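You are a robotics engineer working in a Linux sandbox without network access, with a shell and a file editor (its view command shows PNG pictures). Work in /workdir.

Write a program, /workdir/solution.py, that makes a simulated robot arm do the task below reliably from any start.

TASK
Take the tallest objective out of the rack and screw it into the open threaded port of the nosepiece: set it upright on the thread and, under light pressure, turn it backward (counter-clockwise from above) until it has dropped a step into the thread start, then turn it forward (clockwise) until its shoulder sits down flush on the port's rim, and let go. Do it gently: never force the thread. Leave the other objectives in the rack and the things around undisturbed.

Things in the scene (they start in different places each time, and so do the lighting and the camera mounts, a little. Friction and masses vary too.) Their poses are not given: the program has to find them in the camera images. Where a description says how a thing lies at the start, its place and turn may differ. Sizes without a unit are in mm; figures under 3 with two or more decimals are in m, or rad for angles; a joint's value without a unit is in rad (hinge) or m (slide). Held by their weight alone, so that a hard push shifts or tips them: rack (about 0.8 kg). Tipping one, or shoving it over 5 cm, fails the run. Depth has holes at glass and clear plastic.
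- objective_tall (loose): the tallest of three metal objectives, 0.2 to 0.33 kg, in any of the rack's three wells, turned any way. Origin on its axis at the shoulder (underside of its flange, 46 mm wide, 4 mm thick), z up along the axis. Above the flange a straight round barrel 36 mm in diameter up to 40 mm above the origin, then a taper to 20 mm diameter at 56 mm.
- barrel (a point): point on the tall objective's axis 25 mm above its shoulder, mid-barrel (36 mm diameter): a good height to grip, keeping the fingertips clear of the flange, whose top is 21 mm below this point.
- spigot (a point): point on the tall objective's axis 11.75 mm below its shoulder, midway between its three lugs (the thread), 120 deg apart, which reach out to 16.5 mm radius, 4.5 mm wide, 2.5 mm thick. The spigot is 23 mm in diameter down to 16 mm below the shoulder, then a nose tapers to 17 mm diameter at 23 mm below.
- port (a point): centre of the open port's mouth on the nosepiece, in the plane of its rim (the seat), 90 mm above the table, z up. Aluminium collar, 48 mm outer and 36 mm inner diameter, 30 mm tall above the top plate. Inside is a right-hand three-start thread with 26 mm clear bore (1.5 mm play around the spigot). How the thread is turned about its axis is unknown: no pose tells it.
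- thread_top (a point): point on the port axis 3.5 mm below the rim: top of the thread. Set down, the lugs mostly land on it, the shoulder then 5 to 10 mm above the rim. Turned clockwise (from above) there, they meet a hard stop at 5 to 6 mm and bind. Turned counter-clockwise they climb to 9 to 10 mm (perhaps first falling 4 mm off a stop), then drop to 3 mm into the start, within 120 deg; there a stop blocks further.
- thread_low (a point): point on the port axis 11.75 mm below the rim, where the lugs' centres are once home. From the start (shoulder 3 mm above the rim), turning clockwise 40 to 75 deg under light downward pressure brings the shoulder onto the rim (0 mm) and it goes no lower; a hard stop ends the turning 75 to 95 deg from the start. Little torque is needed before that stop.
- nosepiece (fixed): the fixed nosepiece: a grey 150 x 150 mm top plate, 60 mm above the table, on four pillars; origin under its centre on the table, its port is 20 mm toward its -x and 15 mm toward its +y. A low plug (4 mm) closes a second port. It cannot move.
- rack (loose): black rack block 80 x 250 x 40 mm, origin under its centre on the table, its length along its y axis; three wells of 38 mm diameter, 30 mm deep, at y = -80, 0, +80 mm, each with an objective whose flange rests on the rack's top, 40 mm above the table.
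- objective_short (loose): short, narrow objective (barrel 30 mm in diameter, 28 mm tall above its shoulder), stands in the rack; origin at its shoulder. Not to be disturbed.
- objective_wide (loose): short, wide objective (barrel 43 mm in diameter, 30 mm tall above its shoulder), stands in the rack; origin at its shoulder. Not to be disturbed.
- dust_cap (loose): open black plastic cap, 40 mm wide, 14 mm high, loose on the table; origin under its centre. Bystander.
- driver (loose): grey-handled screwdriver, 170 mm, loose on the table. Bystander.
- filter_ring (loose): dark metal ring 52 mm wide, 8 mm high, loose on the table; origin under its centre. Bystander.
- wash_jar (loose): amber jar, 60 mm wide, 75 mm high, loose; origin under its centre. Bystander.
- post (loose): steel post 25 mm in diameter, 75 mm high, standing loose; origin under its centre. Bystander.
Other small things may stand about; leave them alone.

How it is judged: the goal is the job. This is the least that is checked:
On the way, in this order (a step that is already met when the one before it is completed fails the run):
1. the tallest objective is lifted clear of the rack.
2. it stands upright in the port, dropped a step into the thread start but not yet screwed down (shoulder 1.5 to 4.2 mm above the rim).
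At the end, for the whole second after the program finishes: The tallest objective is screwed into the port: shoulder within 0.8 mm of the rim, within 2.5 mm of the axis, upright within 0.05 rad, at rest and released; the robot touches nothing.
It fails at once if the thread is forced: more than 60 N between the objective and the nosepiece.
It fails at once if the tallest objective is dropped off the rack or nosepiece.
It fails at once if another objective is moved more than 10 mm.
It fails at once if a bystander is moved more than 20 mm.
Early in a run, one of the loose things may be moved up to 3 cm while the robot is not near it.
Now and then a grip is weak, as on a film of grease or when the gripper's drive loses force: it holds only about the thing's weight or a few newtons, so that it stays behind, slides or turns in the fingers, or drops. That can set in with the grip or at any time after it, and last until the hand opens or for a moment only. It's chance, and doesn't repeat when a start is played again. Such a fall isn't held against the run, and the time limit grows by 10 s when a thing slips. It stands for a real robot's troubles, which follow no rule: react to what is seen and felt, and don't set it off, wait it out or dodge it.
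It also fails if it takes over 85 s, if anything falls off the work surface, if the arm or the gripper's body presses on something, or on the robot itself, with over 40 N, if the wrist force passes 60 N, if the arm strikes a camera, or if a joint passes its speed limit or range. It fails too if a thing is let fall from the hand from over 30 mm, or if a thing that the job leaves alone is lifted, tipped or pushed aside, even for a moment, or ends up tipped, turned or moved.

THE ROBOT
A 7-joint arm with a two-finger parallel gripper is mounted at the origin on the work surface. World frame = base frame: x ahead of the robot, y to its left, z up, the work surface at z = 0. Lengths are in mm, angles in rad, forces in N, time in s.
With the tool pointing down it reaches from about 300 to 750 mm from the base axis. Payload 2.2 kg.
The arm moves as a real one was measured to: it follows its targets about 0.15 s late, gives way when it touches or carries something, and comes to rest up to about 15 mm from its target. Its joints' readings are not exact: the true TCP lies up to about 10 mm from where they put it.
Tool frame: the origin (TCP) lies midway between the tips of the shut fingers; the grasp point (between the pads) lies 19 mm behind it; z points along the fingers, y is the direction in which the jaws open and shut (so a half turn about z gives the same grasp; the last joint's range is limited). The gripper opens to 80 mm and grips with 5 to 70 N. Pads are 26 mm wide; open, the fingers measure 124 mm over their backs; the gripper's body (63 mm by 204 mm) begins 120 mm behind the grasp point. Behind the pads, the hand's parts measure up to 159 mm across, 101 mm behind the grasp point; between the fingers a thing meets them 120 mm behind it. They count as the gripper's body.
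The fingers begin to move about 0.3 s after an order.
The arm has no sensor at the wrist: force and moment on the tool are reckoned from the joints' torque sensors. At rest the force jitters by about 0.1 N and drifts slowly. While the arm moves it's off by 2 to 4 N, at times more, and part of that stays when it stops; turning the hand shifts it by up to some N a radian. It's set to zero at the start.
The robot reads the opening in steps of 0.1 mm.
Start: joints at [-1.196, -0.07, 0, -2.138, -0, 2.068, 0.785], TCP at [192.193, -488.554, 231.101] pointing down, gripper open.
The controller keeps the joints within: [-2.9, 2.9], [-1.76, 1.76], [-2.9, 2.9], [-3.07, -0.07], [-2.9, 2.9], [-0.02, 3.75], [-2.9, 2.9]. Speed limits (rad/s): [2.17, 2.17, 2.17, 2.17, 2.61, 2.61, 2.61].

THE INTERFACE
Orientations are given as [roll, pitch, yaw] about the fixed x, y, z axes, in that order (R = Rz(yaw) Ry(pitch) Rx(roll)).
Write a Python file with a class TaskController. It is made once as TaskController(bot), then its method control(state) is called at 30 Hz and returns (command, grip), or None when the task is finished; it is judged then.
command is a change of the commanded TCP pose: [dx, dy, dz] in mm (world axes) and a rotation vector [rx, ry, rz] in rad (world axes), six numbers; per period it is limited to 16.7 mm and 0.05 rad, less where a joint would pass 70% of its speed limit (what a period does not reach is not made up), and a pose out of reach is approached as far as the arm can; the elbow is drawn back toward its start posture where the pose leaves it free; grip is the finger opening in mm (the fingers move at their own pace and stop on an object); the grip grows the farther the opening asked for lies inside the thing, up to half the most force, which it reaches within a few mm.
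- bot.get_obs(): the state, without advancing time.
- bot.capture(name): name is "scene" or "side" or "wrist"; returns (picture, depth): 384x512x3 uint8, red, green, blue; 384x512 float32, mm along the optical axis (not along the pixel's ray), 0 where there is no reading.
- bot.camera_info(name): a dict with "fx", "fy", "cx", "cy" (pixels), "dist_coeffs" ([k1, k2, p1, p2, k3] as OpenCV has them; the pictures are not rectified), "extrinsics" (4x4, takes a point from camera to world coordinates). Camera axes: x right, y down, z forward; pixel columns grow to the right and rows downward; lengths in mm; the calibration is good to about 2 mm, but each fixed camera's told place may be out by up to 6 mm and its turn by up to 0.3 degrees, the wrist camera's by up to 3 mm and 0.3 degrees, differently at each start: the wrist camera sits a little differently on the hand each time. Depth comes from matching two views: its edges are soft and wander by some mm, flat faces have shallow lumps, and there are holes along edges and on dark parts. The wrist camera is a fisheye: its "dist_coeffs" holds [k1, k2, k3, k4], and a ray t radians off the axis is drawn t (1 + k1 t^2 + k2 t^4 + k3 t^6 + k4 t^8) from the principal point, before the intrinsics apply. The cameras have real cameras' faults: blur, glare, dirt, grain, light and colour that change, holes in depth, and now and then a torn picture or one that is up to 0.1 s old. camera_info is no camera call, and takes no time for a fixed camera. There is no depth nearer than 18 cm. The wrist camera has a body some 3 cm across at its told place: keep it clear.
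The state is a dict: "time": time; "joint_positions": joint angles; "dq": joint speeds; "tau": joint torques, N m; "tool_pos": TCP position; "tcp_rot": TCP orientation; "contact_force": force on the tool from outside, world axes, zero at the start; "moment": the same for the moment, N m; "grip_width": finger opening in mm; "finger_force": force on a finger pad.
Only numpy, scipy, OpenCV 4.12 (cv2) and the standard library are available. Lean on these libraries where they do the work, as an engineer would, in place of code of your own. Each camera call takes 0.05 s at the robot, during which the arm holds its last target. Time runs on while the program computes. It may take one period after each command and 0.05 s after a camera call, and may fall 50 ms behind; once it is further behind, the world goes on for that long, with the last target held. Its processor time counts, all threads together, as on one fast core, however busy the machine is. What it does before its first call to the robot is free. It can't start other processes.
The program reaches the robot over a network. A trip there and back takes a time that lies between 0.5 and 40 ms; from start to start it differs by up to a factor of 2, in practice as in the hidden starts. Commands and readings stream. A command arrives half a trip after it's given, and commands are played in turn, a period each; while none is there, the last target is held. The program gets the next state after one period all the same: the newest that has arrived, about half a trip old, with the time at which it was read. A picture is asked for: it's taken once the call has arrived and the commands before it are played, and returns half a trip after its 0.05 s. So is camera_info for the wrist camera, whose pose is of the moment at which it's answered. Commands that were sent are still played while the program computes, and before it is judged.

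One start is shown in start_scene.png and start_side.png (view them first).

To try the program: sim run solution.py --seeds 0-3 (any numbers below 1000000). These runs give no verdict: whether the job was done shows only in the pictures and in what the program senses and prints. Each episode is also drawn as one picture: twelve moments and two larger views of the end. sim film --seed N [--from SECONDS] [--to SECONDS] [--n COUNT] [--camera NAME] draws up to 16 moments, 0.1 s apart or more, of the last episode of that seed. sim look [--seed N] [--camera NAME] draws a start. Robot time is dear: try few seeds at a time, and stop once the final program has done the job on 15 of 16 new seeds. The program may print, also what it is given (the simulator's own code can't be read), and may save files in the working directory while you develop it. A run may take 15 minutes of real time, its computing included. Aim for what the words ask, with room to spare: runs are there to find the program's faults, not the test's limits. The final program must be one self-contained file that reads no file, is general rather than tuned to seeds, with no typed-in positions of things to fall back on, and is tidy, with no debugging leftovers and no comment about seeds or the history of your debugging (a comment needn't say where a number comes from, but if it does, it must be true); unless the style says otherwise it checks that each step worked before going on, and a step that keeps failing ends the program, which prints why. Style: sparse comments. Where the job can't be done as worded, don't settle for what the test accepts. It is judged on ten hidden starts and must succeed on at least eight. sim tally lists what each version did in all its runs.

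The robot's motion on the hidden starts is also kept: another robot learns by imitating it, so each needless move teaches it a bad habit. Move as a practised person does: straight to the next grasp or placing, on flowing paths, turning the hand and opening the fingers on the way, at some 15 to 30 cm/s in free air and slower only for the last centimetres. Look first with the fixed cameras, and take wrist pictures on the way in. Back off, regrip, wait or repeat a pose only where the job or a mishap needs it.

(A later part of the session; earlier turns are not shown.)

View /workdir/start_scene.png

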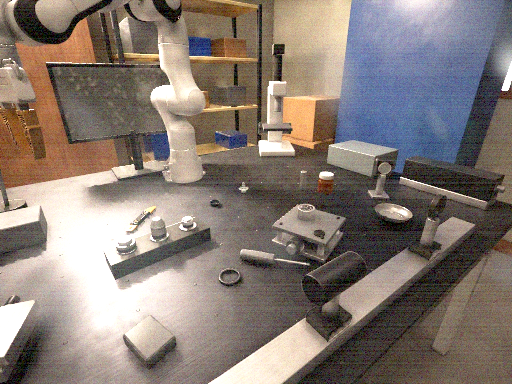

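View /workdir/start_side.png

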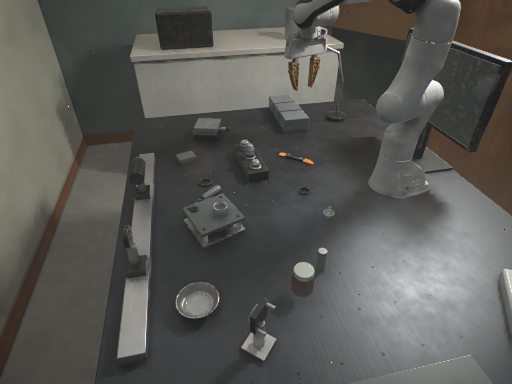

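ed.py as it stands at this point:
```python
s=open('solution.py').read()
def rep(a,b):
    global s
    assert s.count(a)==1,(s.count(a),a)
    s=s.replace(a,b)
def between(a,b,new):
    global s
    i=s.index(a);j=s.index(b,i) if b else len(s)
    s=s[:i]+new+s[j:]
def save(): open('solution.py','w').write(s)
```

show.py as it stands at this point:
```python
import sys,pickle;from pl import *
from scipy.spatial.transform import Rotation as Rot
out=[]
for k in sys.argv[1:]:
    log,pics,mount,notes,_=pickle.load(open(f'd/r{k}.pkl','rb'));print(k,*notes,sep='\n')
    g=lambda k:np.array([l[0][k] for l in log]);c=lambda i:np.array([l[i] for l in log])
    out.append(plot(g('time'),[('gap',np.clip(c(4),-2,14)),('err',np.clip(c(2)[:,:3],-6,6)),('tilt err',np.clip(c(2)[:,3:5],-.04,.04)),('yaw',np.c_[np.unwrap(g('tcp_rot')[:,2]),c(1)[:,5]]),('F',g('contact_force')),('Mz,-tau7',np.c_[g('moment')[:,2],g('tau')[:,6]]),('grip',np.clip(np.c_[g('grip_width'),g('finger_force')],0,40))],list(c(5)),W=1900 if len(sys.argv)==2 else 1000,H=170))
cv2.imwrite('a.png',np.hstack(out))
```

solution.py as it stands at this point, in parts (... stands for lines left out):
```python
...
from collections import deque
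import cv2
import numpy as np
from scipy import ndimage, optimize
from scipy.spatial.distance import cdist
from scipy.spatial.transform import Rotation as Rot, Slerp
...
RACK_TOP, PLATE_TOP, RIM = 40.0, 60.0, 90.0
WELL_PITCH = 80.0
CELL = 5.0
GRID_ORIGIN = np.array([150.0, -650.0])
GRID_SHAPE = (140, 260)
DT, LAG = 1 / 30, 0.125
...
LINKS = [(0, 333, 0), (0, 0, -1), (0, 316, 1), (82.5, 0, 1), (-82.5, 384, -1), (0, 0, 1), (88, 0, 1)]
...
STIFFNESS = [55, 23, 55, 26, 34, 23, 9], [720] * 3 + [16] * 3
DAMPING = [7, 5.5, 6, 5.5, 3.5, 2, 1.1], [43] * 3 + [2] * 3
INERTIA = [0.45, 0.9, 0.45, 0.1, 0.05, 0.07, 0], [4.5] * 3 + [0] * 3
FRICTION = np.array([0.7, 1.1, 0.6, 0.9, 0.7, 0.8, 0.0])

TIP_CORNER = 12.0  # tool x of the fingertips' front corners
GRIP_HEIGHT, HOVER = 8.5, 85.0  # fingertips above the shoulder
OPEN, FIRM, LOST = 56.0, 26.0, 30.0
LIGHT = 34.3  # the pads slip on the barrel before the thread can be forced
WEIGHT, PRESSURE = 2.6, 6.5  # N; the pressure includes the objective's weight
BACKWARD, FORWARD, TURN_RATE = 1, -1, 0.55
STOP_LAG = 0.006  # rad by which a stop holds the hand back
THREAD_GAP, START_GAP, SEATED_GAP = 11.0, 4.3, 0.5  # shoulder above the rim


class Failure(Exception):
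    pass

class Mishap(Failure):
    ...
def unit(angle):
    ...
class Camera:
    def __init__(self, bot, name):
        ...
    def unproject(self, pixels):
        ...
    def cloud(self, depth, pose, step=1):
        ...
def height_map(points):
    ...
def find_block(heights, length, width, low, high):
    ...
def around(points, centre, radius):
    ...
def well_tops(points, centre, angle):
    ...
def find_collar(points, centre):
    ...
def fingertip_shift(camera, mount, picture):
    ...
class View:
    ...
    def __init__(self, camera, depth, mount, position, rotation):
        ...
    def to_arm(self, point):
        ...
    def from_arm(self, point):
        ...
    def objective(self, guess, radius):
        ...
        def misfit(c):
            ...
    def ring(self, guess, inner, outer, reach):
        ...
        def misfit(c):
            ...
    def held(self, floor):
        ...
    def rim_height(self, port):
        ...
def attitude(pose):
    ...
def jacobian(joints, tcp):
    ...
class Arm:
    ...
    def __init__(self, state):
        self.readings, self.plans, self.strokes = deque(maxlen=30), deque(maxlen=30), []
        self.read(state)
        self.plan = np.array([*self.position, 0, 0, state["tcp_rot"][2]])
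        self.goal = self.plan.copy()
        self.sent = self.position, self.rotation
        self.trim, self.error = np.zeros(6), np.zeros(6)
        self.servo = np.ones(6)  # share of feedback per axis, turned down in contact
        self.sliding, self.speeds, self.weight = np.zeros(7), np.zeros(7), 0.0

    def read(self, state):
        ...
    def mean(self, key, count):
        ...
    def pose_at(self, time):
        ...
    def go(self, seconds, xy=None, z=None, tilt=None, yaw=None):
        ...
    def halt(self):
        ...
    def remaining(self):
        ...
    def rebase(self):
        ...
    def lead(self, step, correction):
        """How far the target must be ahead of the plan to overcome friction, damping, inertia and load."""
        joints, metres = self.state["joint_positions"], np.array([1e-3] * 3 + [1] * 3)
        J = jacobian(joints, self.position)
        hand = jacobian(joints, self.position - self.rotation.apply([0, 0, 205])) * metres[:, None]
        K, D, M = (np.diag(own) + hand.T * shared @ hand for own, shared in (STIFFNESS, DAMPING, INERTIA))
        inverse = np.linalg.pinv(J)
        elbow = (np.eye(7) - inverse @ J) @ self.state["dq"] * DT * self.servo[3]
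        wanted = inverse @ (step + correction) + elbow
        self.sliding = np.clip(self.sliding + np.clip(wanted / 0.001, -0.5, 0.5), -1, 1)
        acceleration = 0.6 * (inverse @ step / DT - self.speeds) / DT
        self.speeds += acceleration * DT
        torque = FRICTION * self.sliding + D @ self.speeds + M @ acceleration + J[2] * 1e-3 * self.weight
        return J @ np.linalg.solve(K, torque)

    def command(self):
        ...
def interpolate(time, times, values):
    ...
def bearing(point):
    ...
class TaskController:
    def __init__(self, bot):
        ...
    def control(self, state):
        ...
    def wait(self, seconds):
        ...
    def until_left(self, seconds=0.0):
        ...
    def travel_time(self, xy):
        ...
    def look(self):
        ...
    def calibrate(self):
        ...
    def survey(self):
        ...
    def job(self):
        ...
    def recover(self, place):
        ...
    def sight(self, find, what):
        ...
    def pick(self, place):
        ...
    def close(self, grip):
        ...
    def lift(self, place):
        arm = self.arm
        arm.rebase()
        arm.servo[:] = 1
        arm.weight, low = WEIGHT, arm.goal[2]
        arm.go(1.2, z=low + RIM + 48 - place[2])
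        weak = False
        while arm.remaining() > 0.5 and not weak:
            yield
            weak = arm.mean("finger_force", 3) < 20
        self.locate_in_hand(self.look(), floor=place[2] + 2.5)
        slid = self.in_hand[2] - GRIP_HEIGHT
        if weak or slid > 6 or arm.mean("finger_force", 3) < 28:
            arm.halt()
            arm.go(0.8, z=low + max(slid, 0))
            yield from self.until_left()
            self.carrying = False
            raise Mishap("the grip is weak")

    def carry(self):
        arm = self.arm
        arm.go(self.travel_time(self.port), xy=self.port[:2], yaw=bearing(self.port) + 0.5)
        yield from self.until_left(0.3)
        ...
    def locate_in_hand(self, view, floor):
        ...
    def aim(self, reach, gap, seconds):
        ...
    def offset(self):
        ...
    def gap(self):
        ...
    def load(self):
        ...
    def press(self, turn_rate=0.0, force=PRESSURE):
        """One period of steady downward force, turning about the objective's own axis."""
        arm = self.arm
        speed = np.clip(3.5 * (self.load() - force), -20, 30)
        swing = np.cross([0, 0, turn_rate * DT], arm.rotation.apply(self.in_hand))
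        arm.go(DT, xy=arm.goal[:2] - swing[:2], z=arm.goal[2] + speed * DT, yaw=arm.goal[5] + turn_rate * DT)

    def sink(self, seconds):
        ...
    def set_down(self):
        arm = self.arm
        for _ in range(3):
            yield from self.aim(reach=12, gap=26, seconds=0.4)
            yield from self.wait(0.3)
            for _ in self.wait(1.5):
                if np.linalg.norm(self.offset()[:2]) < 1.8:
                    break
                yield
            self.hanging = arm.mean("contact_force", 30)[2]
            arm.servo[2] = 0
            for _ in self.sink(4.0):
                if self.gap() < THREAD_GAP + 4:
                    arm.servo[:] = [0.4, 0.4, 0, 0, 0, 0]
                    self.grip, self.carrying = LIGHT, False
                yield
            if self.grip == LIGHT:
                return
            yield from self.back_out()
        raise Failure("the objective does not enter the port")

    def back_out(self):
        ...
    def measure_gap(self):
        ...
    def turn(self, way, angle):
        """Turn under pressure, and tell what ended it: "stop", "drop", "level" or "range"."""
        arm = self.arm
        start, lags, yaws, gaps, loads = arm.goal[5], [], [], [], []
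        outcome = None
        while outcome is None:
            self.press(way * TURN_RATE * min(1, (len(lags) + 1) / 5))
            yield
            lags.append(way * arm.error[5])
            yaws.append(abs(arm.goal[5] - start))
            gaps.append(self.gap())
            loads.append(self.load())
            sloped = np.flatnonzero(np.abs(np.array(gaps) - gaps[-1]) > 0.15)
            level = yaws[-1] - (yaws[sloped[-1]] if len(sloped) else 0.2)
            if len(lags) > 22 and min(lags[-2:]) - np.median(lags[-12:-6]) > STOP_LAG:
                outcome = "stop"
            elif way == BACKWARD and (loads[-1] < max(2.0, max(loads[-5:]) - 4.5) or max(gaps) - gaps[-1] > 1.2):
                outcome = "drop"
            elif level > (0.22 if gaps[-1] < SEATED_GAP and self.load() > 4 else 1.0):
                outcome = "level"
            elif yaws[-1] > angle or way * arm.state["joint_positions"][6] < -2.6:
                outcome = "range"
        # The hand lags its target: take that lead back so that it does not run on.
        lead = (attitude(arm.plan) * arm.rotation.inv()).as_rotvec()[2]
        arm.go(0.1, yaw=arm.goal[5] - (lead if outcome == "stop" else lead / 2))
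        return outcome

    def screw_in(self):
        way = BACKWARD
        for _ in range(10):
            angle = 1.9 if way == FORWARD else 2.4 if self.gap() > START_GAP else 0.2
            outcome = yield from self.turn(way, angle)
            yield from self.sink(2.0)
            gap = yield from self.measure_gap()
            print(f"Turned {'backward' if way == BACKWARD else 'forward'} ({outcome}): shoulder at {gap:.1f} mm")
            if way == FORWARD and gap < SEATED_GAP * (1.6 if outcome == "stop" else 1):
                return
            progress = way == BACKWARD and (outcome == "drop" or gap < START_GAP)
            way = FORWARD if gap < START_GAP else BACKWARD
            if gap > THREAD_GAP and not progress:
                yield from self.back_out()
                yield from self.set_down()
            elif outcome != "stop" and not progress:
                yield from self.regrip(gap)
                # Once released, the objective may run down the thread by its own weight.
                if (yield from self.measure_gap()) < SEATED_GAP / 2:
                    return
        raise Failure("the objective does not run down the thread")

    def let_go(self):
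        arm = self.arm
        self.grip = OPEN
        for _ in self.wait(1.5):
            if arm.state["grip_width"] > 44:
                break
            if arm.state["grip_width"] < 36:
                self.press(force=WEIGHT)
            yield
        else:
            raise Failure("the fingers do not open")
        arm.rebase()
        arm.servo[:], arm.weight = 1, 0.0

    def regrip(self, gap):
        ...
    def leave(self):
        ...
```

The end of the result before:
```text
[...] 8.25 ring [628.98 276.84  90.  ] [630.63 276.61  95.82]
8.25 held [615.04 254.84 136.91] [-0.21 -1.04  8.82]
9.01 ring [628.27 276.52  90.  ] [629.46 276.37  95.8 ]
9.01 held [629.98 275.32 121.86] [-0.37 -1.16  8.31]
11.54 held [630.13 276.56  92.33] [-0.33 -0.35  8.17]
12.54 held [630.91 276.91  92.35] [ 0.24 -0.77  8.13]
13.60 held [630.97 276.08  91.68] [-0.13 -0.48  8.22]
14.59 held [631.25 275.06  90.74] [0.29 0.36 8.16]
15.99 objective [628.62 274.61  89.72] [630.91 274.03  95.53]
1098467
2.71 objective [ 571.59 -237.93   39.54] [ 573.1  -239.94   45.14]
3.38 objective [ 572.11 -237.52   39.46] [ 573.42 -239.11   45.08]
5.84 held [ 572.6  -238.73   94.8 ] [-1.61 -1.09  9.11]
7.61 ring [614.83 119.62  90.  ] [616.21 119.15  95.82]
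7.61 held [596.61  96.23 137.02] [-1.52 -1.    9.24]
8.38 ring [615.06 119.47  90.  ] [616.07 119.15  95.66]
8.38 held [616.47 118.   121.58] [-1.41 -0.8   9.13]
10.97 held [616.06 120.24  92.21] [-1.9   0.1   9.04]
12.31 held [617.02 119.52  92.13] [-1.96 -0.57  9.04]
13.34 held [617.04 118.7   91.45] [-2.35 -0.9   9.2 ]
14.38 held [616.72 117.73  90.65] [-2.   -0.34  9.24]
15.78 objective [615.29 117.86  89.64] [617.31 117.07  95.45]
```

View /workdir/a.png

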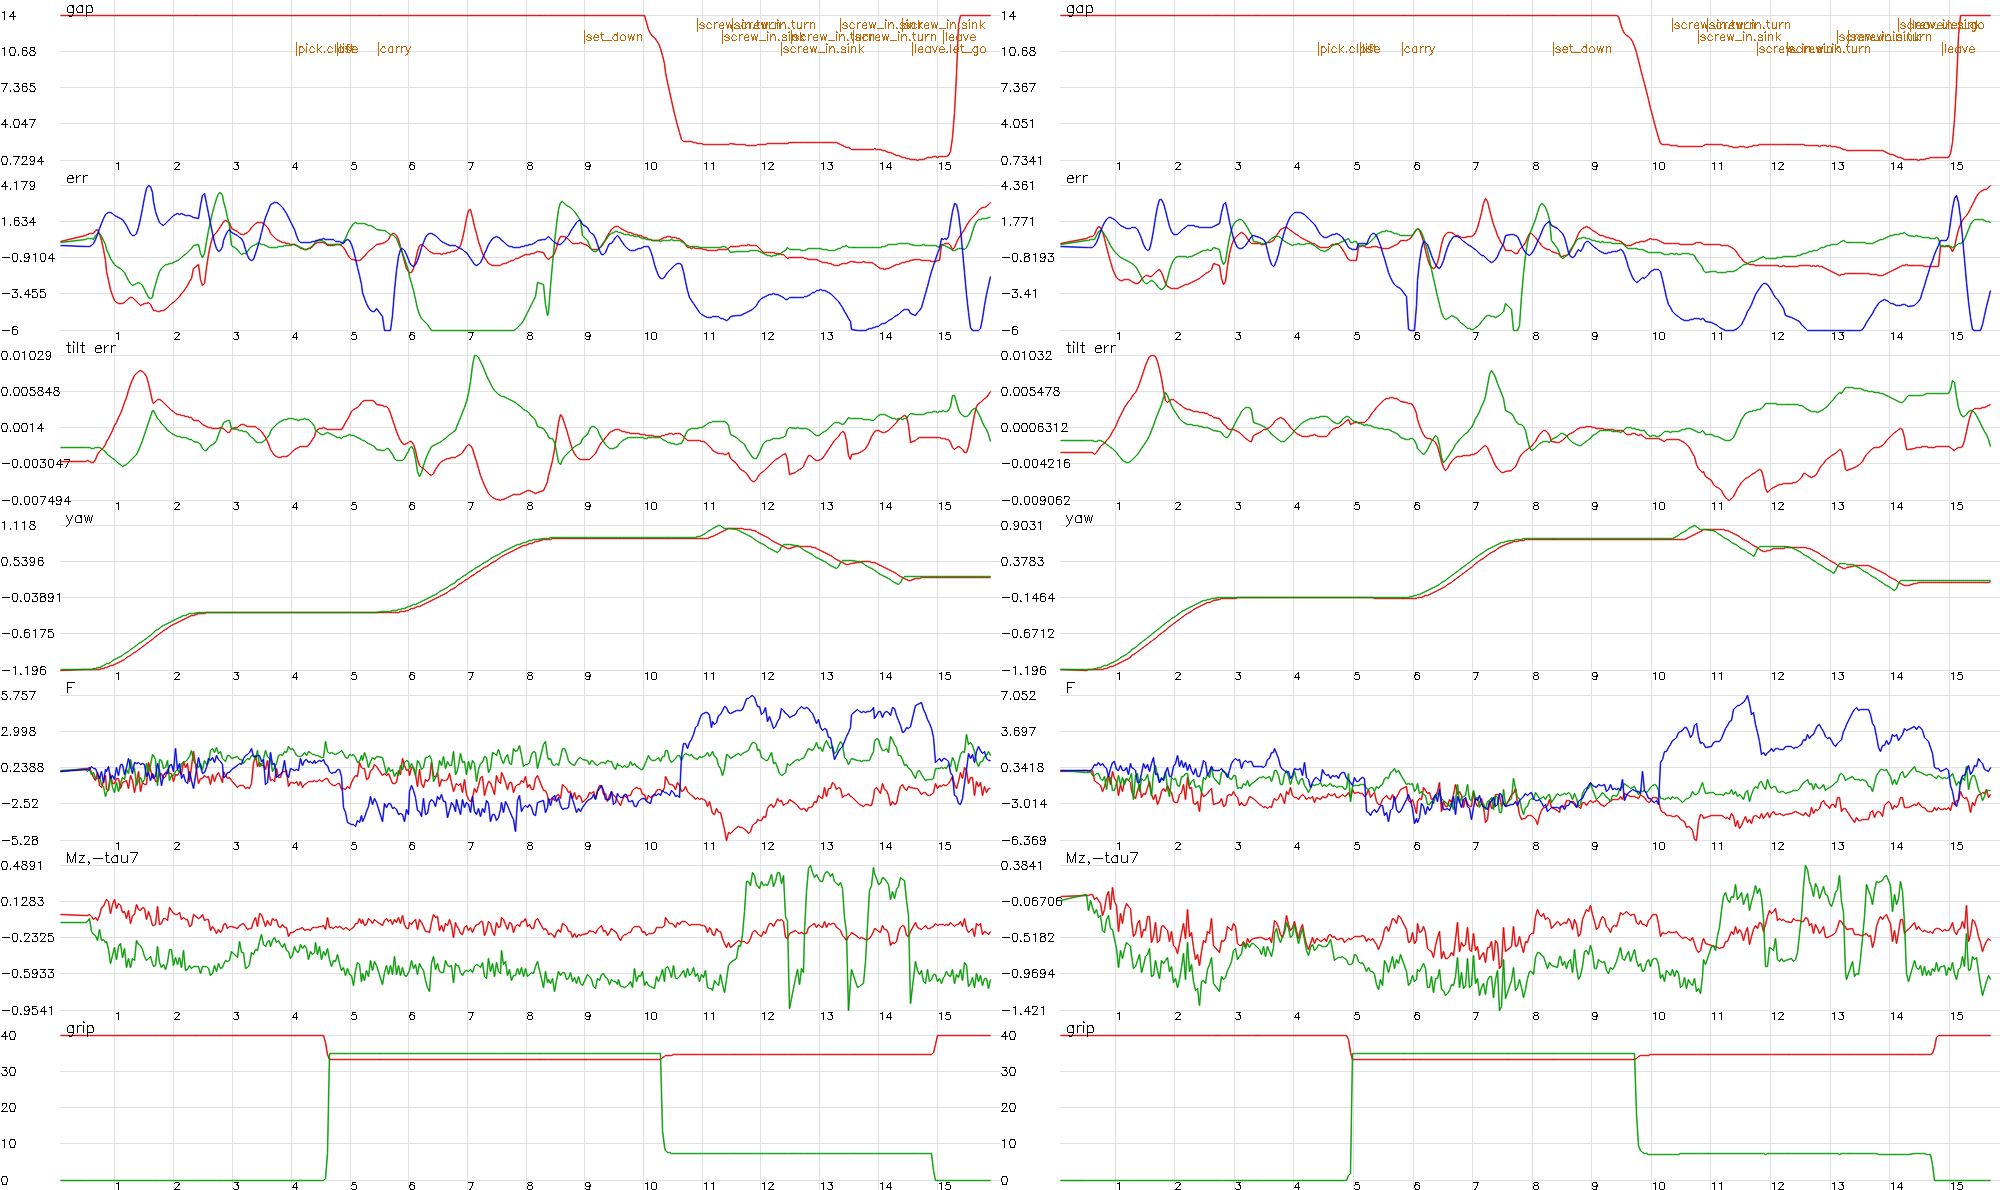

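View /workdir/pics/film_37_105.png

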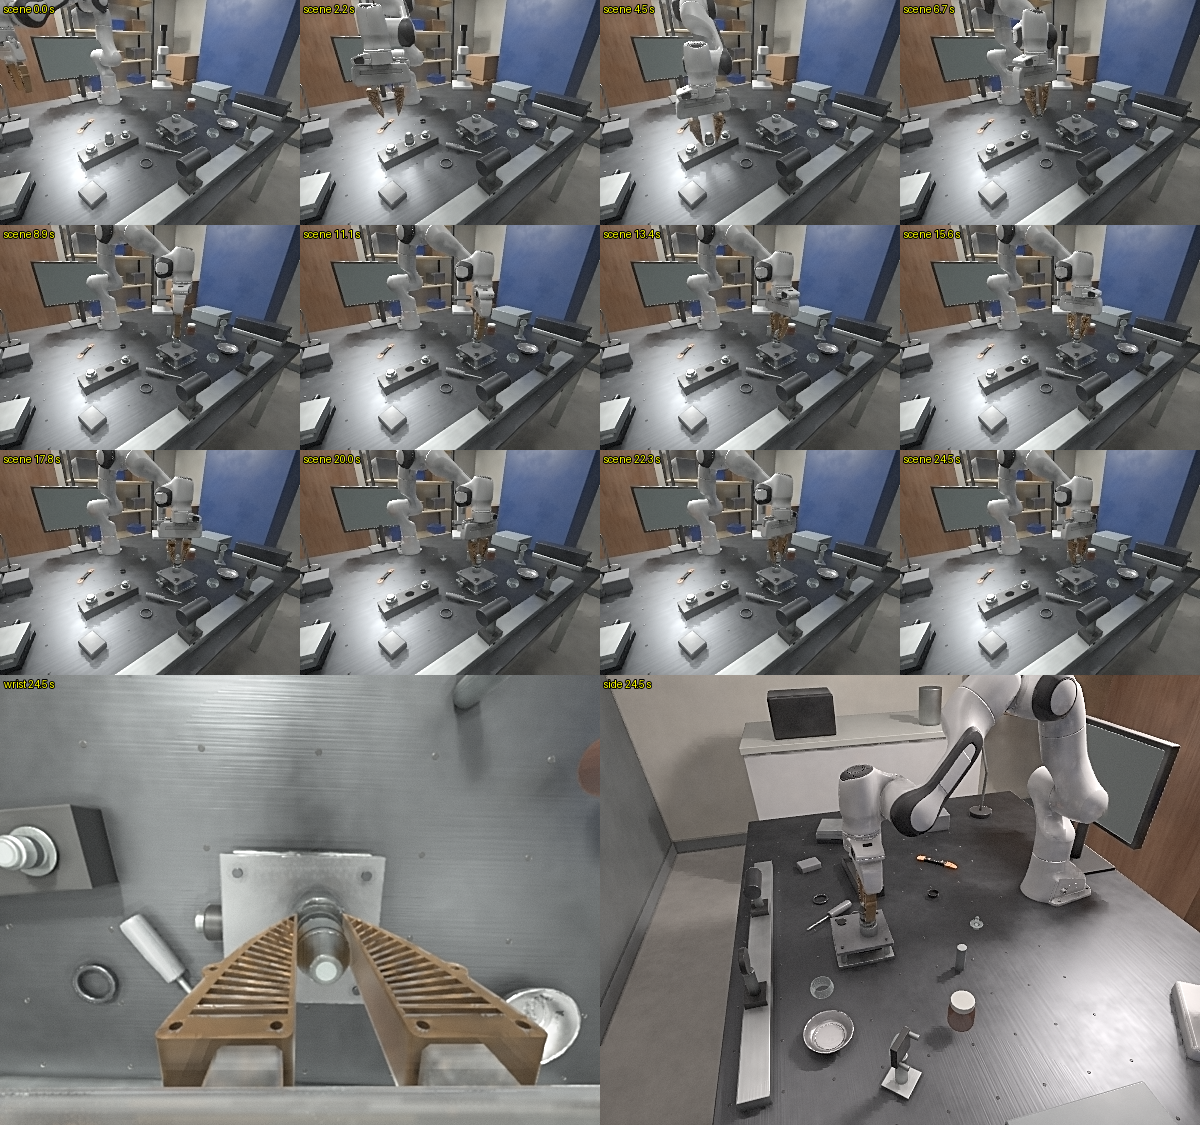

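```bash
cd /workdir; cat > t6.py <<'E'
import pickle,glob,sys,numpy as np,itertools as it
for f in ([f'd/r{k}.pkl' for k in sys.argv[1:]] or sorted(glob.glob('d/r*.pkl'))):
    log=pickle.load(open(f,'rb'))[0];o=[]
    for k,g in it.groupby(log,lambda l:'turn' in l[5]):
        g=list(g)
        if k and len(g)>8:
            way=np.sign(g[-2][1][5]-g[0][1][5]);v=np.array([-way*l[0]['dq'][6] for l in g]);d=[v[max(0,i-9):i+1].max()-v[i] for i in range(len(v))]
            F=np.array([l[0]['contact_force'] for l in g])
            o.append(f'{way:+.0f} n={len(v)} dip={max(d[4:]):.3f}@{4+np.argmax(d[4:])} dF={np.hypot(*np.ptp(F[:,:2],axis=0)):.1f}')
    print(f[3:-4],' | '.join(o))
E
python3 t6.py
```

```text
1089657 
1090145 +1 n=46 dip=0.011@42 dF=4.6 | -1 n=74 dip=0.007@33 dF=4.6
1095408 +1 n=84 dip=0.531@50 dF=6.4
1097071 +1 n=16 dip=0.001@4 dF=2.5 | -1 n=30 dip=0.011@26 dF=2.8 | -1 n=37 dip=0.067@34 dF=3.9
1098202 +1 n=35 dip=0.003@25 dF=4.4 | +1 n=46 dip=0.026@42 dF=6.3 | -1 n=92 dip=0.025@91 dF=7.2
1098467 +1 n=13 dip=0.000@4 dF=2.5 | -1 n=23 dip=0.008@5 dF=1.8 | -1 n=23 dip=0.003@21 dF=1.9 | -1 n=23 dip=0.001@6 dF=2.8
1098565 +1 n=23 dip=0.000@4 dF=4.2 | -1 n=74 dip=0.007@33 dF=3.8
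1101740 +1 n=19 dip=0.000@4 dF=1.8 | +1 n=10 dip=0.000@4 dF=1.4 | +1 n=79 dip=0.019@73 dF=6.3 | -1 n=70 dip=0.005@32 dF=5.2
1101915 +1 n=75 dip=0.008@69 dF=7.4 | -1 n=75 dip=0.011@69 dF=4.9
1102954 +1 n=26 dip=0.001@24 dF=2.9 | +1 n=13 dip=0.000@4 dF=1.7 | -1 n=75 dip=0.004@24 dF=4.2
1111512 +1 n=21 dip=0.000@4 dF=3.5 | +1 n=75 dip=0.006@65 dF=6.8 | -1 n=71 dip=0.003@67 dF=5.2
1113940 +1 n=37 dip=0.005@28 dF=5.8 | -1 n=73 dip=0.009@68 dF=4.0
1114717 +1 n=24 dip=0.000@4 dF=3.7 | +1 n=78 dip=0.012@73 dF=6.7 | -1 n=75 dip=0.010@28 dF=4.1
1122721 +1 n=13 dip=0.000@4 dF=1.7 | -1 n=23 dip=0.000@4 dF=3.3 | -1 n=23 dip=0.000@7 dF=2.9 | -1 n=23 dip=0.004@6 dF=2.5
1128715 +1 n=13 dip=0.000@4 dF=1.5 | -1 n=75 dip=0.014@34 dF=4.3
```

```bash
cd /workdir; python3 - <<'E'
from ed import *
rep("LIGHT = 34.3  # the pads slip on the barrel before the thread can be forced","STEADY, LIGHT = 33.2, 34.1  # openings for turning: the pads slip on the barrel at a hard stop")
rep("STOP_LAG = 0.006  # rad by which a stop holds the hand back","STOP_DIP = 0.035  # rad/s by which a stop slows the last joint")
rep("        self.sliding, self.speeds, self.weight = np.zeros(7), np.zeros(7), 0.0\n","        self.sliding, self.speeds, self.weight = np.zeros(7), np.zeros(7), 0.0\n        self.creep = 0.0  # vertical motion per period expected in contact\n")
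rep("wanted = inverse @ (step + correction) + elbow","wanted = inverse @ (step + correction) + elbow if self.servo[3] else inverse[:, 2] * self.creep")
rep(' * DT * self.servo[3]\n',' * DT\n')
rep('''        swing = np.cross''','''        arm.creep = 0.1 if turn_rate > 0 else -0.2
        swing = np.cross''')
rep('''                    self.grip, self.carrying = LIGHT, False
                yield
            if self.grip == LIGHT:
                return
''','''                    self.carrying = False
                if self.gap() < START_GAP:
                    self.grip = LIGHT
                yield
            if not self.carrying:
                return
''')
rep("start, lags, yaws,","start, rates, yaws,");rep("(len(lags) + 1)","(len(rates) + 1)")
rep("lags.append(way * arm.error[5])",'rates.append(-way * arm.state["dq"][6])')
rep("if len(lags) > 22 and min(lags[-2:]) - np.median(lags[-12:-6]) > STOP_LAG:","if len(rates) > 6 and max(rates[5:][-10:]) - rates[-1] > STOP_DIP:")
between("    def screw_in(self):","    def let_go",'''    def screw_in(self):
        way = BACKWARD
        for _ in range(12):
            on_top = way == BACKWARD and self.gap() > START_GAP
            self.grip = STEADY if on_top else LIGHT
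            outcome = yield from self.turn(way, 2.4 if on_top else 1.9 if way == FORWARD else 0.2)
            yield from self.sink(2.0)
            gap = yield from self.measure_gap()
            print(f"Turned {'backward' if way == BACKWARD else 'forward'} ({outcome}): shoulder at {gap:.1f} mm")
            if way == FORWARD and gap < SEATED_GAP:
                return
            if way == FORWARD or (outcome != "drop" and gap > START_GAP):
                if gap > THREAD_GAP:
                    yield from self.back_out()
                    yield from self.set_down()
                else:
                    yield from self.regrip(gap)
                    # Once released, the objective may run down the thread by its own weight.
                    if (yield from self.measure_gap()) < SEATED_GAP / 2:
                        return
            way = FORWARD if self.gap() < START_GAP else BACKWARD
        raise Failure("the objective does not run down the thread")

''')
save()
E
cat solution.py tail.py > dev.py; sim run dev.py --seeds 102,105,12 | grep -v "printed\|drawn" | tee o.txt; K=$(grep -o 'log [0-9]*' o.txt | cut -c5-); python3 t6.py $K;  python3 show.py $(echo $K | cut -d' ' -f1,2)
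```

View /workdir/a.png

```text
seed 102: ran (17.76 s, 0.29 s of it while the program computed)
  peaks (forces smoothed over 0.04 s; joint_speed as a share of its limit): {'wrist_N': 9.16, 'joint_speed': 0.21}
    Turned backward (drop): shoulder at 2.2 mm
    Turned forward (level): shoulder at 0.0 mm
    Done: the objective is screwed in and released
    log 1125174 | 16.46 objective [445.75 213.99  90.54] [447.75 213.7   89.95]
seed 105: ran (24.9 s, 0.33 s of it while the program computed)
  peaks (forces smoothed over 0.04 s; joint_speed as a share of its limit): {'wrist_N': 7.91, 'joint_speed': 0.22}
    Recovering: the objective slipped out of the fingers
    Turned backward (drop): shoulder at 5.4 mm
    Turned backward (drop): shoulder at 2.5 mm
    Turned forward (level): shoulder at 0.1 mm
    Done: the objective is screwed in and released
    log 1098467 | 23.53 objective [615.48 119.29  89.5 ] [617.45 118.6   95.23]
seed 12: ran (18.85 s, 0.28 s of it while the program computed)
  peaks (forces smoothed over 0.04 s; joint_speed as a share of its limit): {'wrist_N': 12.16, 'joint_speed': 0.22}
    Turned backward (drop): shoulder at 2.5 mm
    Turned forward (level): shoulder at 0.1 mm
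    Done: the objective is screwed in and released
    log 1101915 | 17.55 objective [458.94 168.93  89.04] [460.71 168.69  96.14]
3 run
1125174 +1 n=47 dip=0.008@40 dF=2.5 | -1 n=76 dip=0.006@42 dF=4.8
1098467 +1 n=41 dip=0.006@29 dF=4.8 | +1 n=77 dip=0.005@69 dF=7.1 | -1 n=77 dip=0.032@30 dF=5.5
1101915 +1 n=75 dip=0.011@68 dF=5.5 | -1 n=75 dip=0.016@27 dF=6.9
1125174
2.48 objective [ 527.1  -281.44   40.11] [ 528.4  -284.     40.26]
3.14 objective [ 527.47 -280.68   40.26] [ 528.64 -282.71   40.41]
5.61 held [ 528.17 -282.78   95.47] [-0.82 -0.68  8.68]
7.93 ring [444.75 213.91  90.  ] [446.27 213.66  89.66]
7.93 held [440.42 184.74 138.67] [-1.48 -1.25  9.  ]
8.70 ring [444.66 214.43  90.  ] [445.73 214.33  89.85]
8.70 held [446.31 212.42 121.44] [-1.29 -1.63  8.77]
12.30 held [445.82 214.99  92.4 ] [-0.61 -0.97  8.76]
15.06 held [447.28 214.85  90.44] [-0.43 -0.02  8.27]
16.46 objective [445.75 213.99  90.54] [447.75 213.7   89.95]
1098467
2.70 objective [ 571.43 -237.88   39.47] [ 572.95 -239.87   45.02]
3.37 objective [ 571.99 -237.71   39.53] [ 573.36 -239.32   45.09]
5.83 held [ 572.68 -239.03   94.64] [-1.46 -1.02  9.18]
7.43 objective [ 573.42 -238.11   39.61] [ 575.01 -239.99   45.44]
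7.50 objective [ 573.5  -238.48   39.45] [ 575.04 -240.37   45.32]
10.37 held [ 574.56 -239.74   94.6 ] [-1.26 -1.15  9.48]
12.13 ring [614.86 119.65  90.  ] [616.26 119.16  95.83]
12.13 held [596.97  95.89 137.24] [-1.33 -1.08  9.71]
12.90 ring [615.34 119.62  90.  ] [616.37 119.3   95.65]
12.90 held [616.66 117.39 121.5 ] [-1.37 -0.63  9.59]
16.23 held [615.13 120.46  95.54] [-1.02 -0.21  9.38]
19.33 held [612.84 120.37  92.75] [-0.41 -0.16  8.89]
22.13 held [615.46 120.92  89.94] [-0.5  -0.96  9.29]
23.53 objective [615.48 119.29  89.5 ] [617.45 118.6   95.23]
```

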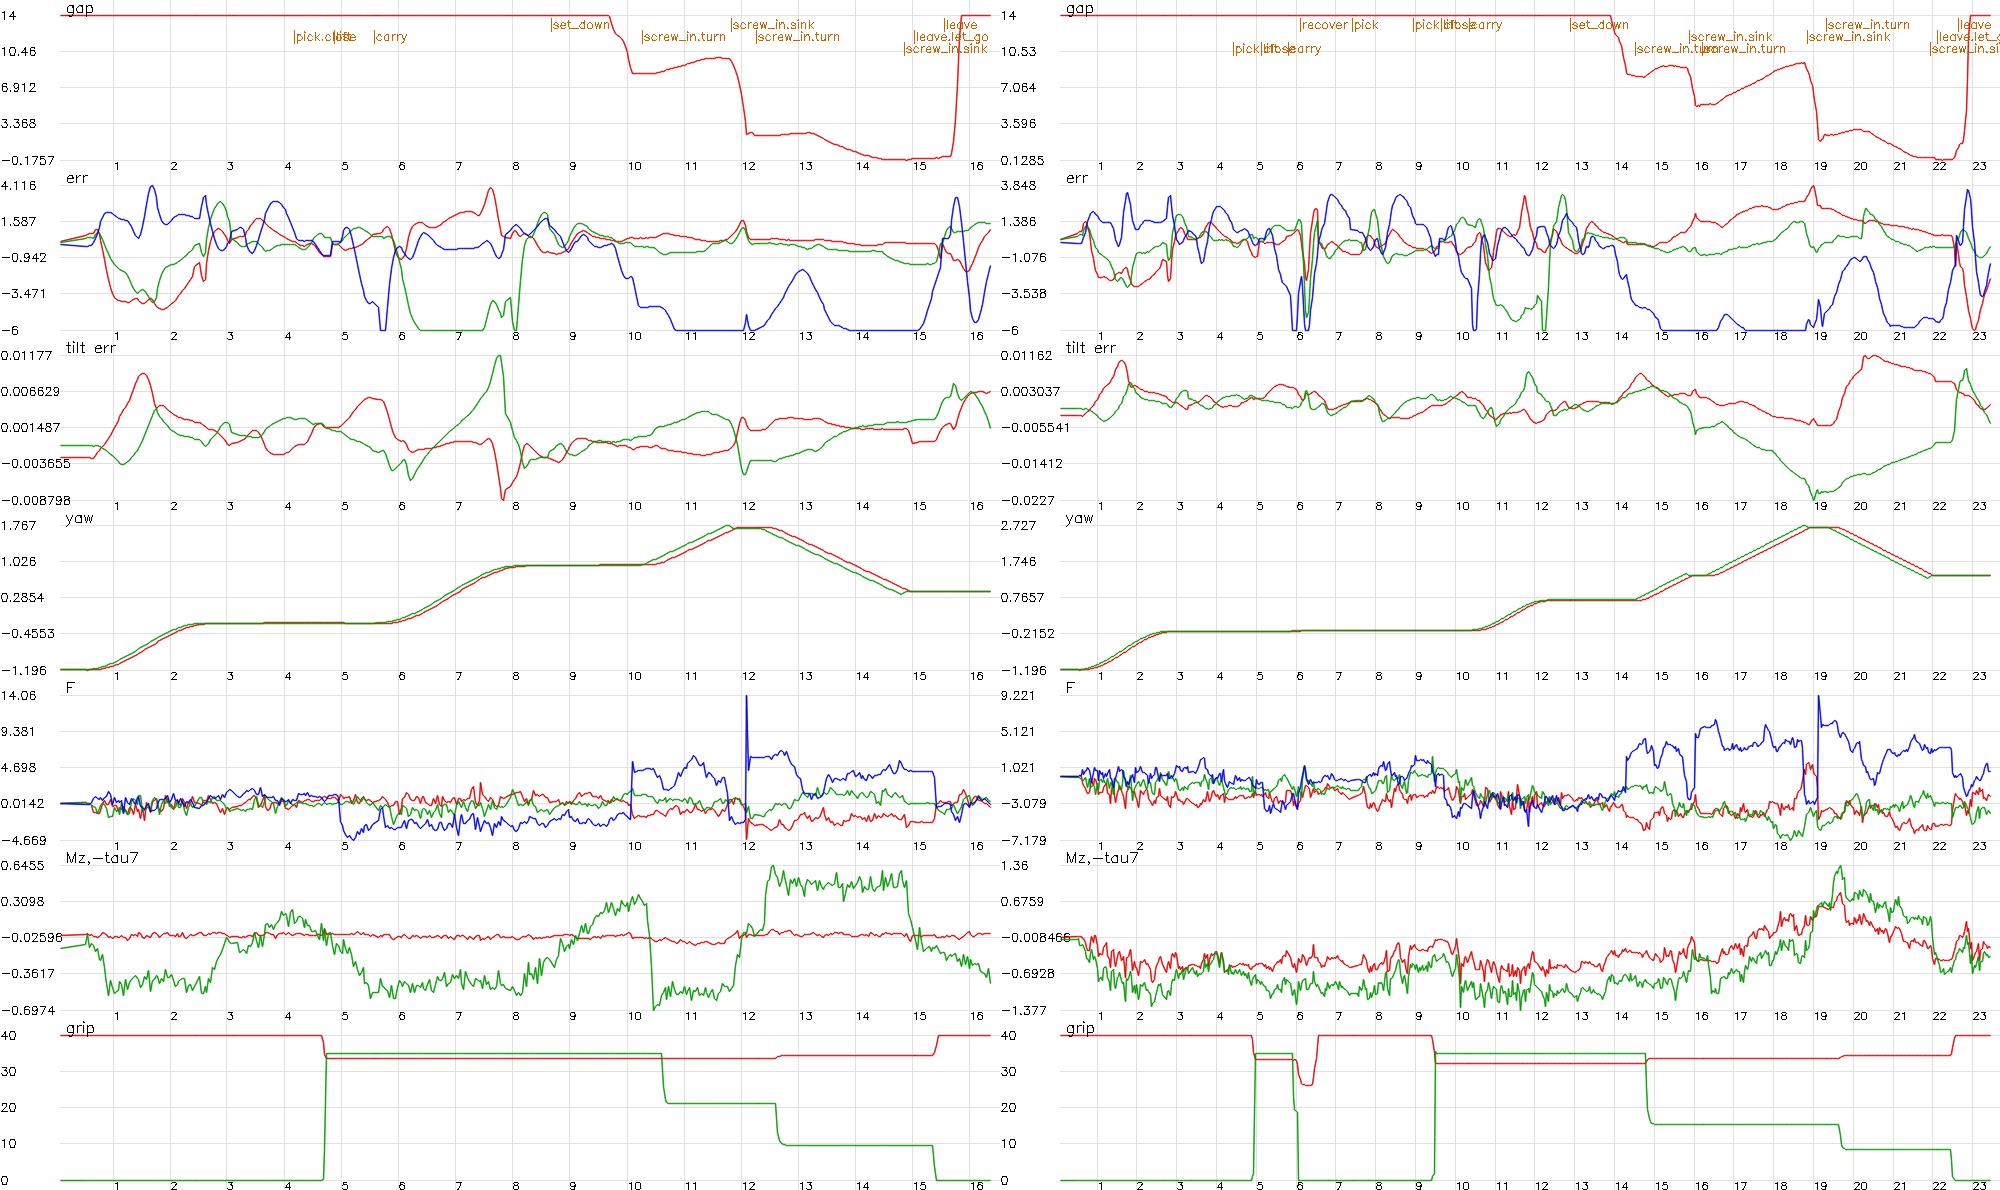

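```bash
cd /workdir; python3 - <<'E'
from ed import *
rep("33.2, 34.1","33.5, 34.1");rep("STOP_DIP = 0.035","STOP_DIP = 0.04")
rep("force), -20, 30)","force), -20 if self.carrying else -11, 30)")
rep("if way == FORWARD and gap < SEATED_GAP:",'if way == FORWARD and gap < SEATED_GAP * (1.5 if outcome == "stop" else 1):')
save()
E
sim run solution.py --seeds 200-207 | grep -v "printed"
```

```text
seed 200: ran (17.82 s, 0.23 s of it while the program computed)
  peaks (forces smoothed over 0.04 s; joint_speed as a share of its limit): {'wrist_N': 7.65, 'joint_speed': 0.21}
    Turned backward (range): shoulder at 2.2 mm
    Turned forward (level): shoulder at -0.2 mm
    Done: the objective is screwed in and released
seed 201: ran (17.32 s, 0.24 s of it while the program computed)
  peaks (forces smoothed over 0.04 s; joint_speed as a share of its limit): {'wrist_N': 7.89, 'joint_speed': 0.22}
    Turned backward (drop): shoulder at 1.9 mm
    Turned forward (level): shoulder at -0.3 mm
    Done: the objective is screwed in and released
seed 202: ran (20.02 s, 0.23 s of it while the program computed)
  peaks (forces smoothed over 0.04 s; joint_speed as a share of its limit): {'wrist_N': 8.72, 'joint_speed': 0.31}
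    Turned backward (drop): shoulder at 2.1 mm
    Turned forward (level): shoulder at -0.1 mm
    Done: the objective is screwed in and released
seed 203: ran (20.97 s, 0.23 s of it while the program computed)
  peaks (forces smoothed over 0.04 s; joint_speed as a share of its limit): {'wrist_N': 7.75, 'joint_speed': 0.22}
    Turned backward (drop): shoulder at 5.1 mm
    Turned backward (drop): shoulder at 2.2 mm
    Turned forward (level): shoulder at -0.2 mm
    Done: the objective is screwed in and released
seed 204: ran (16.87 s, 0.22 s of it while the program computed)
  peaks (forces smoothed over 0.04 s; joint_speed as a share of its limit): {'wrist_N': 7.6, 'joint_speed': 0.21}
    Turned backward (range): shoulder at 2.4 mm
    Turned forward (level): shoulder at -0.1 mm
    Done: the objective is screwed in and released
seed 205: ran (16.39 s, 0.23 s of it while the program computed)
  peaks (forces smoothed over 0.04 s; joint_speed as a share of its limit): {'wrist_N': 8.43, 'joint_speed': 0.21}
    Turned backward (drop): shoulder at 1.7 mm
    Turned forward (level): shoulder at -0.5 mm
    Done: the objective is screwed in and released
seed 206: ran (20.81 s, 0.24 s of it while the program computed)
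  peaks (forces smoothed over 0.04 s; joint_speed as a share of its limit): {'wrist_N': 8.93, 'joint_speed': 0.22}
    Turned backward (drop): shoulder at 4.7 mm
    Turned backward (drop): shoulder at 2.4 mm
    Turned forward (level): shoulder at -0.0 mm
    Done: the objective is screwed in and released
seed 207: ran (17.89 s, 0.23 s of it while the program computed)
  peaks (forces smoothed over 0.04 s; joint_speed as a share of its limit): {'wrist_N': 5.73, 'joint_speed': 0.29}
    Turned backward (range): shoulder at 2.0 mm
    Turned forward (level): shoulder at -0.4 mm
    Done: the objective is screwed in and released
seed 200 drawn, picture: /workdir/pics/film_50_200.png
seed 201 drawn, picture: /workdir/pics/film_50_201.png
seed 202 drawn, picture: /workdir/pics/film_50_202.png
seed 203 drawn, picture: /workdir/pics/film_50_203.png
seed 204 drawn, picture: /workdir/pics/film_50_204.png
seed 205 drawn, picture: /workdir/pics/film_50_205.png
seed 206 drawn, picture: /workdir/pics/film_50_206.png
seed 207 drawn, picture: /workdir/pics/film_50_207.png
8 run
```

```bash
cd /workdir; sim run solution.py --seeds 208-215 | grep -v "printed\|drawn"; python3 - <<'E'
import cv2,glob,numpy as np
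T=[]
for s in range(200,216):
    im=cv2.imread(glob.glob(f'pics/film_*_{s}.png')[0])
    a=[cv2.resize(x,(300,150)) for x in(im[75:200,40:290],im[525:650,940:1190])]
    t=np.hstack([np.vstack(a),cv2.resize(im[780:1050,210:410],(200,300))]);cv2.putText(t,str(s),(305,18),0,.6,(0,255,255),2);T.append(t)
cv2.imwrite('a.png',np.vstack([np.hstack(T[i:i+4]) for i in range(0,16,4)]))
E
sim tally | tail -20
```

View /workdir/a.png

```text
seed 208: ran (18.66 s, 0.23 s of it while the program computed)
  peaks (forces smoothed over 0.04 s; joint_speed as a share of its limit): {'wrist_N': 7.17, 'joint_speed': 0.22}
    Turned backward (drop): shoulder at 2.0 mm
    Turned forward (level): shoulder at -0.2 mm
    Done: the objective is screwed in and released
seed 209: ran (20.75 s, 0.25 s of it while the program computed)
  peaks (forces smoothed over 0.04 s; joint_speed as a share of its limit): {'wrist_N': 8.07, 'joint_speed': 0.22}
    Turned backward (drop): shoulder at 5.4 mm
    Turned backward (drop): shoulder at 2.5 mm
    Turned forward (level): shoulder at 0.1 mm
    Done: the objective is screwed in and released
seed 210: ran (19.85 s, 0.24 s of it while the program computed)
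  peaks (forces smoothed over 0.04 s; joint_speed as a share of its limit): {'wrist_N': 8.17, 'joint_speed': 0.21}
    Turned backward (drop): shoulder at 2.6 mm
    Turned forward (level): shoulder at 0.1 mm
    Done: the objective is screwed in and released
seed 211: ran (17.54 s, 0.24 s of it while the program computed)
  peaks (forces smoothed over 0.04 s; joint_speed as a share of its limit): {'wrist_N': 7.53, 'joint_speed': 0.23}
    Turned backward (drop): shoulder at 1.4 mm
    Turned forward (level): shoulder at -0.5 mm
    Done: the objective is screwed in and released
seed 212: ran (19.95 s, 0.24 s of it while the program computed)
  peaks (forces smoothed over 0.04 s; joint_speed as a share of its limit): {'wrist_N': 6.27, 'joint_speed': 0.21}
    Turned backward (drop): shoulder at 5.4 mm
    Turned backward (drop): shoulder at 2.3 mm
    Turned forward (level): shoulder at -0.2 mm
    Done: the objective is screwed in and released
seed 213: ran (17.47 s, 0.21 s of it while the program computed)
  peaks (forces smoothed over 0.04 s; joint_speed as a share of its limit): {'wrist_N': 8.13, 'joint_speed': 0.21}
    Turned backward (range): shoulder at 2.1 mm
    Turned forward (level): shoulder at -0.1 mm
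    Done: the objective is screwed in and released
seed 214: ran (22.22 s, 0.23 s of it while the program computed)
  peaks (forces smoothed over 0.04 s; joint_speed as a share of its limit): {'wrist_N': 6.84, 'joint_speed': 0.33}
    Recovering: the grip is weak
    Turned backward (drop): shoulder at 9.0 mm
    Turned backward (drop): shoulder at 1.7 mm
    Turned forward (level): shoulder at 0.0 mm
    Done: the objective is screwed in and released
seed 215: ran (17.02 s, 0.23 s of it while the program computed)
  peaks (forces smoothed over 0.04 s; joint_speed as a share of its limit): {'wrist_N': 5.78, 'joint_speed': 0.23}
    Turned backward (drop): shoulder at 2.1 mm
    Turned forward (level): shoulder at -0.0 mm
    Done: the objective is screwed in and released
8 run
version 1, probe.py: 6 runs, on seeds 0-5; peak wrist force 0 N, highest fall 0 mm, largest shift of a thing to be left alone 0 mm
version 2, probe.py: 2 runs, on seeds 0-1; peak wrist force 5 N, highest fall 0 mm, largest shift of a thing to be left alone 4 mm
version 3, dev.py: 2 runs, on seeds 0-1; peak wrist force 11 N, highest fall 0 mm, largest shift of a thing to be left alone 0 mm
version 4, dev.py: 2 runs, on seeds 1-2; peak wrist force 7 N, highest fall 0 mm, largest shift of a thing to be left alone 0 mm
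version 5, dev.py: 4 runs, on seeds 2-5; peak wrist force 8 N, highest fall 0 mm, largest shift of a thing to be left alone 0 mm
version 6, dev.py: 8 runs, on seeds 5-12; peak wrist force 10 N, highest fall 0 mm, largest shift of a thing to be left alone 0 mm
version 7, dev.py: 3 runs, on seeds 6-7,9; peak wrist force 9 N, highest fall 0 mm, largest shift of a thing to be left alone 0 mm
version 8, dev.py: 2 runs, on seeds 6-7; peak wrist force 6 N, highest fall 89 mm, largest shift of a thing to be left alone 0 mm
version 9, solution.py: 8 runs, on seeds 100-107; peak wrist force 12 N, highest fall 0 mm, largest shift of a thing to be left alone 0 mm
version 10, dev.py: 2 runs, on seeds 104-105; peak wrist force 6 N, highest fall 0 mm, largest shift of a thing to be left alone 0 mm
version 11, dev.py: 3 runs, on seeds 12,102,105; peak wrist force 12 N, highest fall 31 mm, largest shift of a thing to be left alone 0 mm
version 12, solution.py as it stands: 16 runs, on seeds 200-215; peak wrist force 9 N, highest fall 0 mm, largest shift of a thing to be left alone 0 mm
```

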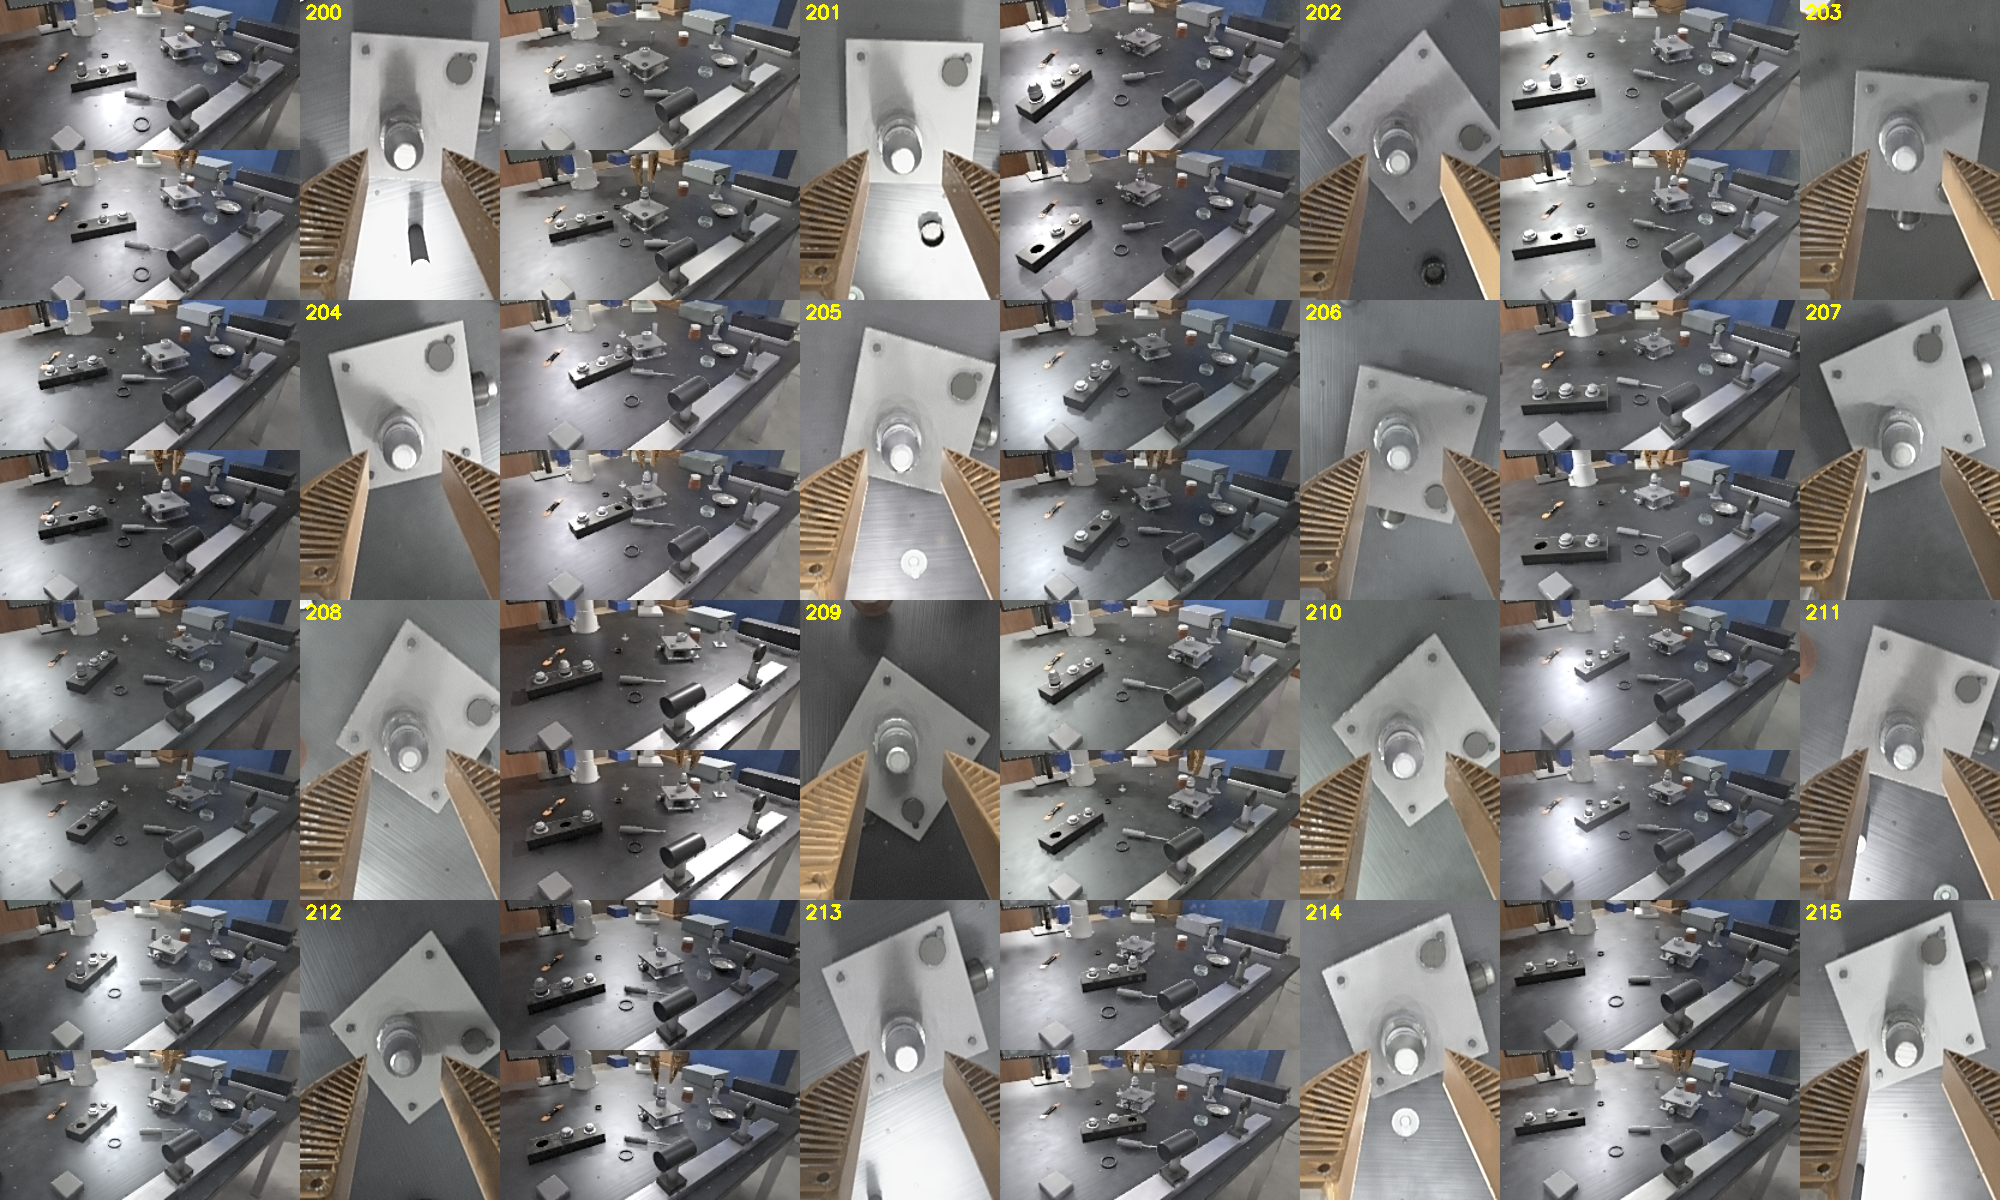

